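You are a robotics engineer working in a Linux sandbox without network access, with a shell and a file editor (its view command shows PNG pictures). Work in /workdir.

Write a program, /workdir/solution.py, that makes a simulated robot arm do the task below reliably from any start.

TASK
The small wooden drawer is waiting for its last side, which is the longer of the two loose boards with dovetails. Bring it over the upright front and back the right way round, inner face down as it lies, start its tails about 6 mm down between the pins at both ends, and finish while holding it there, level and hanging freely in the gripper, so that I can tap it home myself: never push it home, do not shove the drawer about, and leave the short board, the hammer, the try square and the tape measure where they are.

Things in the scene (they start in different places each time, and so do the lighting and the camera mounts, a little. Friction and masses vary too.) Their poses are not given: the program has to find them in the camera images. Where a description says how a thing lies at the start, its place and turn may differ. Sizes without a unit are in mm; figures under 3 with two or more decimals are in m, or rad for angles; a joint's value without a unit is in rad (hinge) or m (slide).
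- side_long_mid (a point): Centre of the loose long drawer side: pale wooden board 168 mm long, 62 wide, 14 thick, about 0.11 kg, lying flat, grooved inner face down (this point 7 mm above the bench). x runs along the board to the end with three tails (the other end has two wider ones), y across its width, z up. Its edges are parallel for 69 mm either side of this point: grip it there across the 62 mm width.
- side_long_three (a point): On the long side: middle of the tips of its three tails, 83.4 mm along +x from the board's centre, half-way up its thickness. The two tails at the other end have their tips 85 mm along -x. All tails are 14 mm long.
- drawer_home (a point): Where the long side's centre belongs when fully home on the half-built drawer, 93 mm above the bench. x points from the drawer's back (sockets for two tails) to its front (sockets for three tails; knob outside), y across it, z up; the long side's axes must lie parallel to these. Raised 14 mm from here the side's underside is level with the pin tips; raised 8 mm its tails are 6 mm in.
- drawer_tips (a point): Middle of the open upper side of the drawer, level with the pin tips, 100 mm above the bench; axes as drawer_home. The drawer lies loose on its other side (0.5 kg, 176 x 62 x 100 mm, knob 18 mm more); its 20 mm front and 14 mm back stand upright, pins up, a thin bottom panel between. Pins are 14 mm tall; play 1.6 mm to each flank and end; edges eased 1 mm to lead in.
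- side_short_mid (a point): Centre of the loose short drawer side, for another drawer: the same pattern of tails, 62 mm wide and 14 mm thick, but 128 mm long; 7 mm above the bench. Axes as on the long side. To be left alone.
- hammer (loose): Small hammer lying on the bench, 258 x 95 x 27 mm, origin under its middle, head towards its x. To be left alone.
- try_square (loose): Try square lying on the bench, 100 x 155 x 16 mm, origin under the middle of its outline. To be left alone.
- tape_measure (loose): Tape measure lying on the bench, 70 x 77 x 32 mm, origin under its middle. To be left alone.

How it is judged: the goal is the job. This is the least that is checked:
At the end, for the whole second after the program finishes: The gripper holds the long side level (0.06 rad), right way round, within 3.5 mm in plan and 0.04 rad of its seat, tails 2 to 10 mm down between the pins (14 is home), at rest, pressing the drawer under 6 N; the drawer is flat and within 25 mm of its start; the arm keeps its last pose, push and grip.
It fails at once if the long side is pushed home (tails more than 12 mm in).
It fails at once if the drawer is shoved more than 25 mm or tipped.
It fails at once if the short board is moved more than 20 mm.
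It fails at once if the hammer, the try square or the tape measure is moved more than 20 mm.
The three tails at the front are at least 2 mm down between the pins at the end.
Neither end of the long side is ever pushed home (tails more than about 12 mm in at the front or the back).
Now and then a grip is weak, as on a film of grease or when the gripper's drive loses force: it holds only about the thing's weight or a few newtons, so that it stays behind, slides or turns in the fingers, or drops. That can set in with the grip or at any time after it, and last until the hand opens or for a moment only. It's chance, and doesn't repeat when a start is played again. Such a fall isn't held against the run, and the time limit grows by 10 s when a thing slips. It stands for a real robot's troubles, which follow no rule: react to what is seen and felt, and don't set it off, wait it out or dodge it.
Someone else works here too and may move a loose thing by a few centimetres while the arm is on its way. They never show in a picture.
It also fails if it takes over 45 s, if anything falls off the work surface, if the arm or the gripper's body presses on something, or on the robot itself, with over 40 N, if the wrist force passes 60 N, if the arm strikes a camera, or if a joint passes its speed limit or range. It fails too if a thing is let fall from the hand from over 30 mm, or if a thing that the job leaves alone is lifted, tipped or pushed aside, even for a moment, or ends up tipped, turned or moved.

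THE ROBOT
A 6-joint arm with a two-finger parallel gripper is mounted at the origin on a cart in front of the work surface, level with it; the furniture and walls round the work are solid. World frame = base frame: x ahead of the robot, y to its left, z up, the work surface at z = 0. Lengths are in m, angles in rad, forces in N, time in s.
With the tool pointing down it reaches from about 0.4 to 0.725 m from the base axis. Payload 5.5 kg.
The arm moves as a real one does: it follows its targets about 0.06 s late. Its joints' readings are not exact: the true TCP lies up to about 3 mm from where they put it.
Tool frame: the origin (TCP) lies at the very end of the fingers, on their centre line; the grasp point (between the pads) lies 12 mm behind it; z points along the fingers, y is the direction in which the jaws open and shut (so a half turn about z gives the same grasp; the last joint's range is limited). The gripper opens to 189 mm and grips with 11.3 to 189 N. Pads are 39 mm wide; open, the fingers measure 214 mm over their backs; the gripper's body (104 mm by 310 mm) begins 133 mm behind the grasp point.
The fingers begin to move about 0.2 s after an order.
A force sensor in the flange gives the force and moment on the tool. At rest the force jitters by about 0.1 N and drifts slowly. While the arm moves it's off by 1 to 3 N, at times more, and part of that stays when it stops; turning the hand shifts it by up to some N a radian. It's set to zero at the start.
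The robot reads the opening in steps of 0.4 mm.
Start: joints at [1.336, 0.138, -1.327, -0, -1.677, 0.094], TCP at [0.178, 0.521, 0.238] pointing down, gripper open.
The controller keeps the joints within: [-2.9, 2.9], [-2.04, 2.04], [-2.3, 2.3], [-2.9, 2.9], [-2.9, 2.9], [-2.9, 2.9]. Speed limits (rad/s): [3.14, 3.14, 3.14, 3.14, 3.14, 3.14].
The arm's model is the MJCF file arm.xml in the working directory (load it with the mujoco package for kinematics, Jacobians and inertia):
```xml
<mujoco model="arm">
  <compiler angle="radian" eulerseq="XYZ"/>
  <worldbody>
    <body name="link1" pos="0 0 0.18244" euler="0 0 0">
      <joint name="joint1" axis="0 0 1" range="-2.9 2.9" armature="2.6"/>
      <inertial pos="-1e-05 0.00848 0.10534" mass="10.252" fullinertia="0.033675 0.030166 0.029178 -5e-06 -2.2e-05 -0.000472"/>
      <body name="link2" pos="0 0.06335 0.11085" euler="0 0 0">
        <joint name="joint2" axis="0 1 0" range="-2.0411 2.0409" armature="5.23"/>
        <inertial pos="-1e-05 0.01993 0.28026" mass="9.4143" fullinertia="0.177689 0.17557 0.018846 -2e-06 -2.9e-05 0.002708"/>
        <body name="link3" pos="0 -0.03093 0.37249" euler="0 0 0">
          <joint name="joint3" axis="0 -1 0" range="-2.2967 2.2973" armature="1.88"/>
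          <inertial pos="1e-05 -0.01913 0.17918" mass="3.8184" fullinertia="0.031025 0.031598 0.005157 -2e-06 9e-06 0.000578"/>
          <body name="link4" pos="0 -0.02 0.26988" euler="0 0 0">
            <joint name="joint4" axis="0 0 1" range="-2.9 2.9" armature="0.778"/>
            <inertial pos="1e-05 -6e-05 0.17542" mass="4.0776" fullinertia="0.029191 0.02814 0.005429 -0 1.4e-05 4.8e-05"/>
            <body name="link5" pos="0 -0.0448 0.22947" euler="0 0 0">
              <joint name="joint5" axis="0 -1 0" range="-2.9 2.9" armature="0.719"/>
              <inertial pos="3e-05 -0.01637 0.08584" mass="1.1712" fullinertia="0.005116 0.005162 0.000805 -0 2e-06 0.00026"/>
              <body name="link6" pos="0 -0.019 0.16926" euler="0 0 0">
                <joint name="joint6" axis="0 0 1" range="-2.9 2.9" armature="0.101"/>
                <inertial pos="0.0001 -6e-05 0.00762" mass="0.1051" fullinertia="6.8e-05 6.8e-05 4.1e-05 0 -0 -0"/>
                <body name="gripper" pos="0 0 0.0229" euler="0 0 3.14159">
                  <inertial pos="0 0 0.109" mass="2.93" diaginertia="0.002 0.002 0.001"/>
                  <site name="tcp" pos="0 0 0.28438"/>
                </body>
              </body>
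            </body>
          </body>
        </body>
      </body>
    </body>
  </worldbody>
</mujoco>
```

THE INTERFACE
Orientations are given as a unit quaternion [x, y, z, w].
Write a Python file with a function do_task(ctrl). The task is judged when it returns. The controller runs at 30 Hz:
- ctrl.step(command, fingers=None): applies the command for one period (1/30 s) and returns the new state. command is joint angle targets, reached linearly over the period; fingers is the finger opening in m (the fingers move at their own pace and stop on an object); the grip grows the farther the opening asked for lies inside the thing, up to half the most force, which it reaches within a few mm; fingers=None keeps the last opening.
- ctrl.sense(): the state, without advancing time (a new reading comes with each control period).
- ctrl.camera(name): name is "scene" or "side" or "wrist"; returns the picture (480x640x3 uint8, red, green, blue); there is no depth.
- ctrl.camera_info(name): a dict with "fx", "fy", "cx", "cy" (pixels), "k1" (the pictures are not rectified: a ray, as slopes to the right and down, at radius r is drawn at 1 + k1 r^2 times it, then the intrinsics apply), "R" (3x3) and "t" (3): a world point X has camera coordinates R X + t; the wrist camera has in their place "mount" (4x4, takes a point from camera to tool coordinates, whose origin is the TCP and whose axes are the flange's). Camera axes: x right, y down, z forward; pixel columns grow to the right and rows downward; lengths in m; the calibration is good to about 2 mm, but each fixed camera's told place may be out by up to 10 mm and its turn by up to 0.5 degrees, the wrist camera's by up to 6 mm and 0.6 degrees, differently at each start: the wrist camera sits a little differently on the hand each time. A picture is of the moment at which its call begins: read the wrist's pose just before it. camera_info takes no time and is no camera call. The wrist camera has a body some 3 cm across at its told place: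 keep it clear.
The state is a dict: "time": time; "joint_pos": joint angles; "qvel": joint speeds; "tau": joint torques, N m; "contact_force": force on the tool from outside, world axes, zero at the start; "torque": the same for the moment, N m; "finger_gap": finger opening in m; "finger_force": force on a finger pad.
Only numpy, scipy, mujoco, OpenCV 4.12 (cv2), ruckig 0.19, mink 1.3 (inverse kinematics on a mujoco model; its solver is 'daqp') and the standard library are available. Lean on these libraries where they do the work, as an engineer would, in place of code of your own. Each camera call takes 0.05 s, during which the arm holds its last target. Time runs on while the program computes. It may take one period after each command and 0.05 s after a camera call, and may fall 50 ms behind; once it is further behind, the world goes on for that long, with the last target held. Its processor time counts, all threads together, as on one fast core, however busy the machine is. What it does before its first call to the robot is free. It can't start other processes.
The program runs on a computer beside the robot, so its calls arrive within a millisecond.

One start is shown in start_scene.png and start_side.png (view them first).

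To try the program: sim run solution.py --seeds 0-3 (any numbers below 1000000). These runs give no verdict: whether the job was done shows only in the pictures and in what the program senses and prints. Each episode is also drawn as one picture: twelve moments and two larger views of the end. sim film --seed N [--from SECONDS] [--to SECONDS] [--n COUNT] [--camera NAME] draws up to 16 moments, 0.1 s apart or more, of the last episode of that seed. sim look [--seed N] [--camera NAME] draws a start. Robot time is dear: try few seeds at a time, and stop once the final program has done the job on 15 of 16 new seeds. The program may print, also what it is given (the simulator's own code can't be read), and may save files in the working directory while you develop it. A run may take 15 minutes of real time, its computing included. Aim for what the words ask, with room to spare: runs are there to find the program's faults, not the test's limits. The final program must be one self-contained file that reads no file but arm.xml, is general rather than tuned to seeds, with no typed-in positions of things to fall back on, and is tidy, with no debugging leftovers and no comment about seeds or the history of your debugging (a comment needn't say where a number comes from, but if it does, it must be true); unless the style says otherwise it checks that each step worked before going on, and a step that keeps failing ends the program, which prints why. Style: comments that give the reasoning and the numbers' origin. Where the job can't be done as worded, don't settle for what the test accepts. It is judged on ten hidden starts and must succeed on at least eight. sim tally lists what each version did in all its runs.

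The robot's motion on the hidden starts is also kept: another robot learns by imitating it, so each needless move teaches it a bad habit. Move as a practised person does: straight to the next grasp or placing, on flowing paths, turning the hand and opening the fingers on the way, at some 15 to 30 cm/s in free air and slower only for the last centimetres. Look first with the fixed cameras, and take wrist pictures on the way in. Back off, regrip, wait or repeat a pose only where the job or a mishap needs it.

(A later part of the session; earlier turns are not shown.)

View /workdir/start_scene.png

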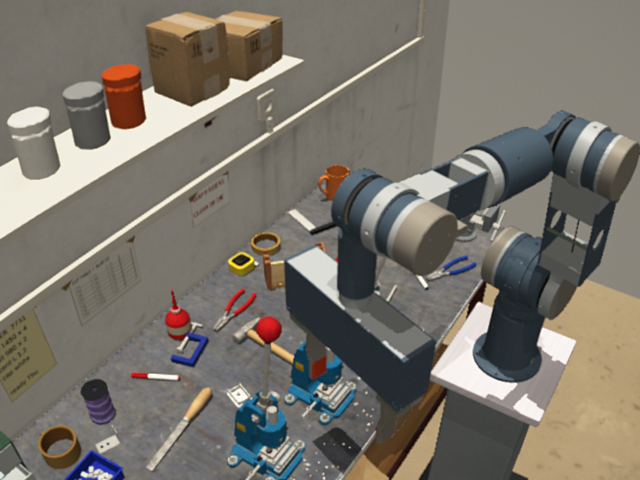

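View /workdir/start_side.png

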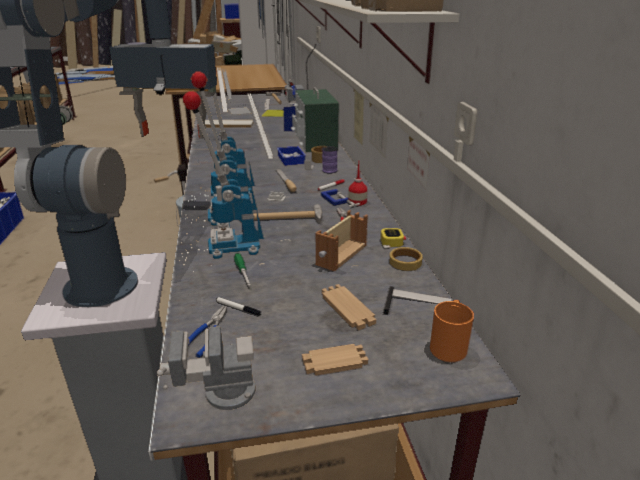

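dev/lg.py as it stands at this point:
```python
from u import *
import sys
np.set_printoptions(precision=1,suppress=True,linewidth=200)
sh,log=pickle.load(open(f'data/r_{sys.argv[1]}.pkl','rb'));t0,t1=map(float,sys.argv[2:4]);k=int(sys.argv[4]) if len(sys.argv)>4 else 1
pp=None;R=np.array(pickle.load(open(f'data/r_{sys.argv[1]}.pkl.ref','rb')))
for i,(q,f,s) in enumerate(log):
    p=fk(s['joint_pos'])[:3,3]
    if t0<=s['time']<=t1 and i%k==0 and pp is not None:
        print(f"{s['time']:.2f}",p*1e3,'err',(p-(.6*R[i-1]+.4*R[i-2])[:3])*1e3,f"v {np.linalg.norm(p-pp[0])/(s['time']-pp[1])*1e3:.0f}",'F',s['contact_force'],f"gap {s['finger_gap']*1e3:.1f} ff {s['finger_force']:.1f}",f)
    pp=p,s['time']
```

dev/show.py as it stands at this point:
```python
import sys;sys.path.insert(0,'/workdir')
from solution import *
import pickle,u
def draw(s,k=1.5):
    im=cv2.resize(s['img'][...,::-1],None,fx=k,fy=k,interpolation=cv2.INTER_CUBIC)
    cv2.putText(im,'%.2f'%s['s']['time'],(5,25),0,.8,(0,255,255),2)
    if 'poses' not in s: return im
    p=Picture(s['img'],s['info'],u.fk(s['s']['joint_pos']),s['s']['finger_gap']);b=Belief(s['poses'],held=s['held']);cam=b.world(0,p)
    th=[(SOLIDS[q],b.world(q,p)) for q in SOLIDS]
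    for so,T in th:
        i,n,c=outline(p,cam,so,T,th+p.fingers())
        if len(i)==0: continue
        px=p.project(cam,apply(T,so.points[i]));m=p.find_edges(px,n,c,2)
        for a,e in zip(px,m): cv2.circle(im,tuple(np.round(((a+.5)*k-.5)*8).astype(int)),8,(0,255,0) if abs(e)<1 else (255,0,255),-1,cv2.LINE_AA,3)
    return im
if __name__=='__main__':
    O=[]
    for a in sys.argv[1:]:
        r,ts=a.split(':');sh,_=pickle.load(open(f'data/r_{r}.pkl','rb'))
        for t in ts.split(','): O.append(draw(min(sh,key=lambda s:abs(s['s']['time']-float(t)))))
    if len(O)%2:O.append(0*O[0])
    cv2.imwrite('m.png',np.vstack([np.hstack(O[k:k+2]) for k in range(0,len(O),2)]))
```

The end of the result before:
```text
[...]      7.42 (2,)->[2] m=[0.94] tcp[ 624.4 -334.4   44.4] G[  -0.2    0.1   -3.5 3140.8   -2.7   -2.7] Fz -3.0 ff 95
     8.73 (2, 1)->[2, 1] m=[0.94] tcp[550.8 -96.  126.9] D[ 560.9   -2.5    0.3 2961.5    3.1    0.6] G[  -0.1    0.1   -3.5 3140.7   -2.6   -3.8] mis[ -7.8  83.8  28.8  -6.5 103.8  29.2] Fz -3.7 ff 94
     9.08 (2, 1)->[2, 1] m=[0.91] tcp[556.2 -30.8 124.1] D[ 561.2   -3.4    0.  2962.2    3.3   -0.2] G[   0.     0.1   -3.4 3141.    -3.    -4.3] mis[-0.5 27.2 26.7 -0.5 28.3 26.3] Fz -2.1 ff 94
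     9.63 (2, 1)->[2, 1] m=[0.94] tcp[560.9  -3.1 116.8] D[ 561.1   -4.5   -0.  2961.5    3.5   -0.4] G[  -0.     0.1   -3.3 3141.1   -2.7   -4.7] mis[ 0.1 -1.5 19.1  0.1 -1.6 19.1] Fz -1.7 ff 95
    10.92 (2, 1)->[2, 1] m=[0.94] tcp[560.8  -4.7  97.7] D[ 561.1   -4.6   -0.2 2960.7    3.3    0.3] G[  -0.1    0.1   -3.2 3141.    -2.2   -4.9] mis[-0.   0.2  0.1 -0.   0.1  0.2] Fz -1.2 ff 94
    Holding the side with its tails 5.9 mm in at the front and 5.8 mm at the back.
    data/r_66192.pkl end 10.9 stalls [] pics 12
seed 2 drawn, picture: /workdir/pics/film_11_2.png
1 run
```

```bash
cd /workdir; sim film --seed 137 --from 7.2 --to 9.4 --n 12 --camera side; python dev/lg.py 97026 7.2 9 2
```

```bash
cd /workdir; cp $(ls -t pics/part* | head -1) m2.png; python dev/show.py 97026:8.52,8.93
```

View /workdir/m2.png

View /workdir/m.png

```text
picture: /workdir/pics/part_2_137.png
7.25 [ 602.3 -120.5   78.2] err [ 4.2 -3.2  4.2] v 171 F [ 0.8  1.2 -0.8] gap 61.7 ff 94.4 0.05
7.32 [ 597.  -110.6   80. ] err [ 4.3 -3.2  4.2] v 169 F [ 0.3  1.1 -0.4] gap 61.7 ff 94.4 0.05
7.38 [ 591.7 -100.8   81.8] err [ 4.3 -3.1  4.2] v 170 F [-0.6 -0.5  0.2] gap 61.7 ff 94.4 0.05
7.45 [586.4 -91.   83.6] err [ 4.3 -3.1  4.2] v 170 F [ 0.9 -1.3 -2.4] gap 61.7 ff 94.4 0.05
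7.52 [581.3 -81.1  85.5] err [ 4.5 -3.   4.2] v 169 F [ 2.1 -3.5 -0.1] gap 61.7 ff 94.4 0.05
7.58 [576.2 -70.8  87.2] err [ 4.8 -2.5  4.2] v 173 F [ 1.7 -1.2 -0.4] gap 61.7 ff 94.4 0.05
7.65 [571.3 -61.   89. ] err [ 5.2 -2.5  4.2] v 167 F [ 1.  -1.8 -1.9] gap 61.7 ff 94.4 0.05
7.72 [566.5 -51.1  90.8] err [ 5.7 -2.5  4.2] v 166 F [ 2.3 -2.3 -1.6] gap 61.7 ff 94.4 0.05
7.78 [560.9 -41.3  92.7] err [ 5.4 -2.4  4.3] v 173 F [ 2.1 -2.5 -0.9] gap 61.7 ff 94.4 0.05
7.85 [555.3 -31.5  94.5] err [ 5.2 -2.4  4.3] v 171 F [ 1.2 -2.5 -1.6] gap 61.7 ff 94.4 0.05
7.92 [550.1 -21.7  96.3] err [ 5.3 -2.4  4.3] v 169 F [ 1.3 -3.4 -0.8] gap 61.7 ff 94.4 0.05
7.98 [544.7 -11.7  98.1] err [ 5.4 -2.2  4.3] v 176 F [ 1.1 -2.8 -1.9] gap 61.7 ff 94.4 0.05
8.05 [539.3  -1.4  99.9] err [ 5.3 -1.8  4.3] v 175 F [ 0.9 -4.1 -1.5] gap 61.7 ff 94.4 0.05
8.12 [533.8   8.5 101.6] err [ 5.2 -1.8  4.1] v 171 F [-0.3 -3.6 -1. ] gap 61.7 ff 94.4 0.05
8.18 [528.2  18.3 103.2] err [ 4.9 -1.9  4. ] v 174 F [-0.7 -6.5  1.8] gap 61.7 ff 94.4 0.05
8.25 [522.6  28.1 104.8] err [ 4.7 -1.9  3.7] v 172 F [ 1.  -4.4  0.5] gap 61.7 ff 94.4 0.05
8.32 [516.9  38.4 106.3] err [ 4.4 -1.5  3.4] v 179 F [-0.3 -4.7 -0.7] gap 61.7 ff 94.4 0.05
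8.38 [511.1  48.4 107.8] err [ 4.  -1.5  3.1] v 172 F [-1.7 -6.6 -1.5] gap 61.7 ff 94.4 0.05
8.45 [505.4  58.2 109.4] err [ 3.8 -1.6  2.9] v 171 F [-2.  -5.8 -2.1] gap 61.7 ff 94.4 0.05
8.52 [499.7  67.9 110.9] err [ 3.4 -1.7  2.6] v 171 F [-1.3 -6.2 -2.3] gap 61.7 ff 94.4 0.05
8.63 [493.5  79.3 112.4] err [ 2.6 -0.2  2.3] v 106 F [ 1.  -7.6 -0.6] gap 61.7 ff 94.5 0.05
8.70 [487.9  87.9 113.1] err [ 2.4 -1.5  1.1] v 166 F [-2.2 -4.3 -3.6] gap 61.7 ff 94.5 0.05
8.77 [482.4  97.6 115.2] err [ 2.2 -1.6  1.4] v 170 F [-1.2 -5.  -0.5] gap 61.7 ff 94.5 0.05
8.83 [476.9 107.3 116.8] err [ 2.  -1.6  1.3] v 168 F [-2.  -4.8 -2.3] gap 61.7 ff 94.5 0.05
8.90 [471.7 116.6 118.5] err [ 2.  -1.7  1.2] v 160 F [-2.8 -5.5 -1.1] gap 61.7 ff 94.5 0.05
```

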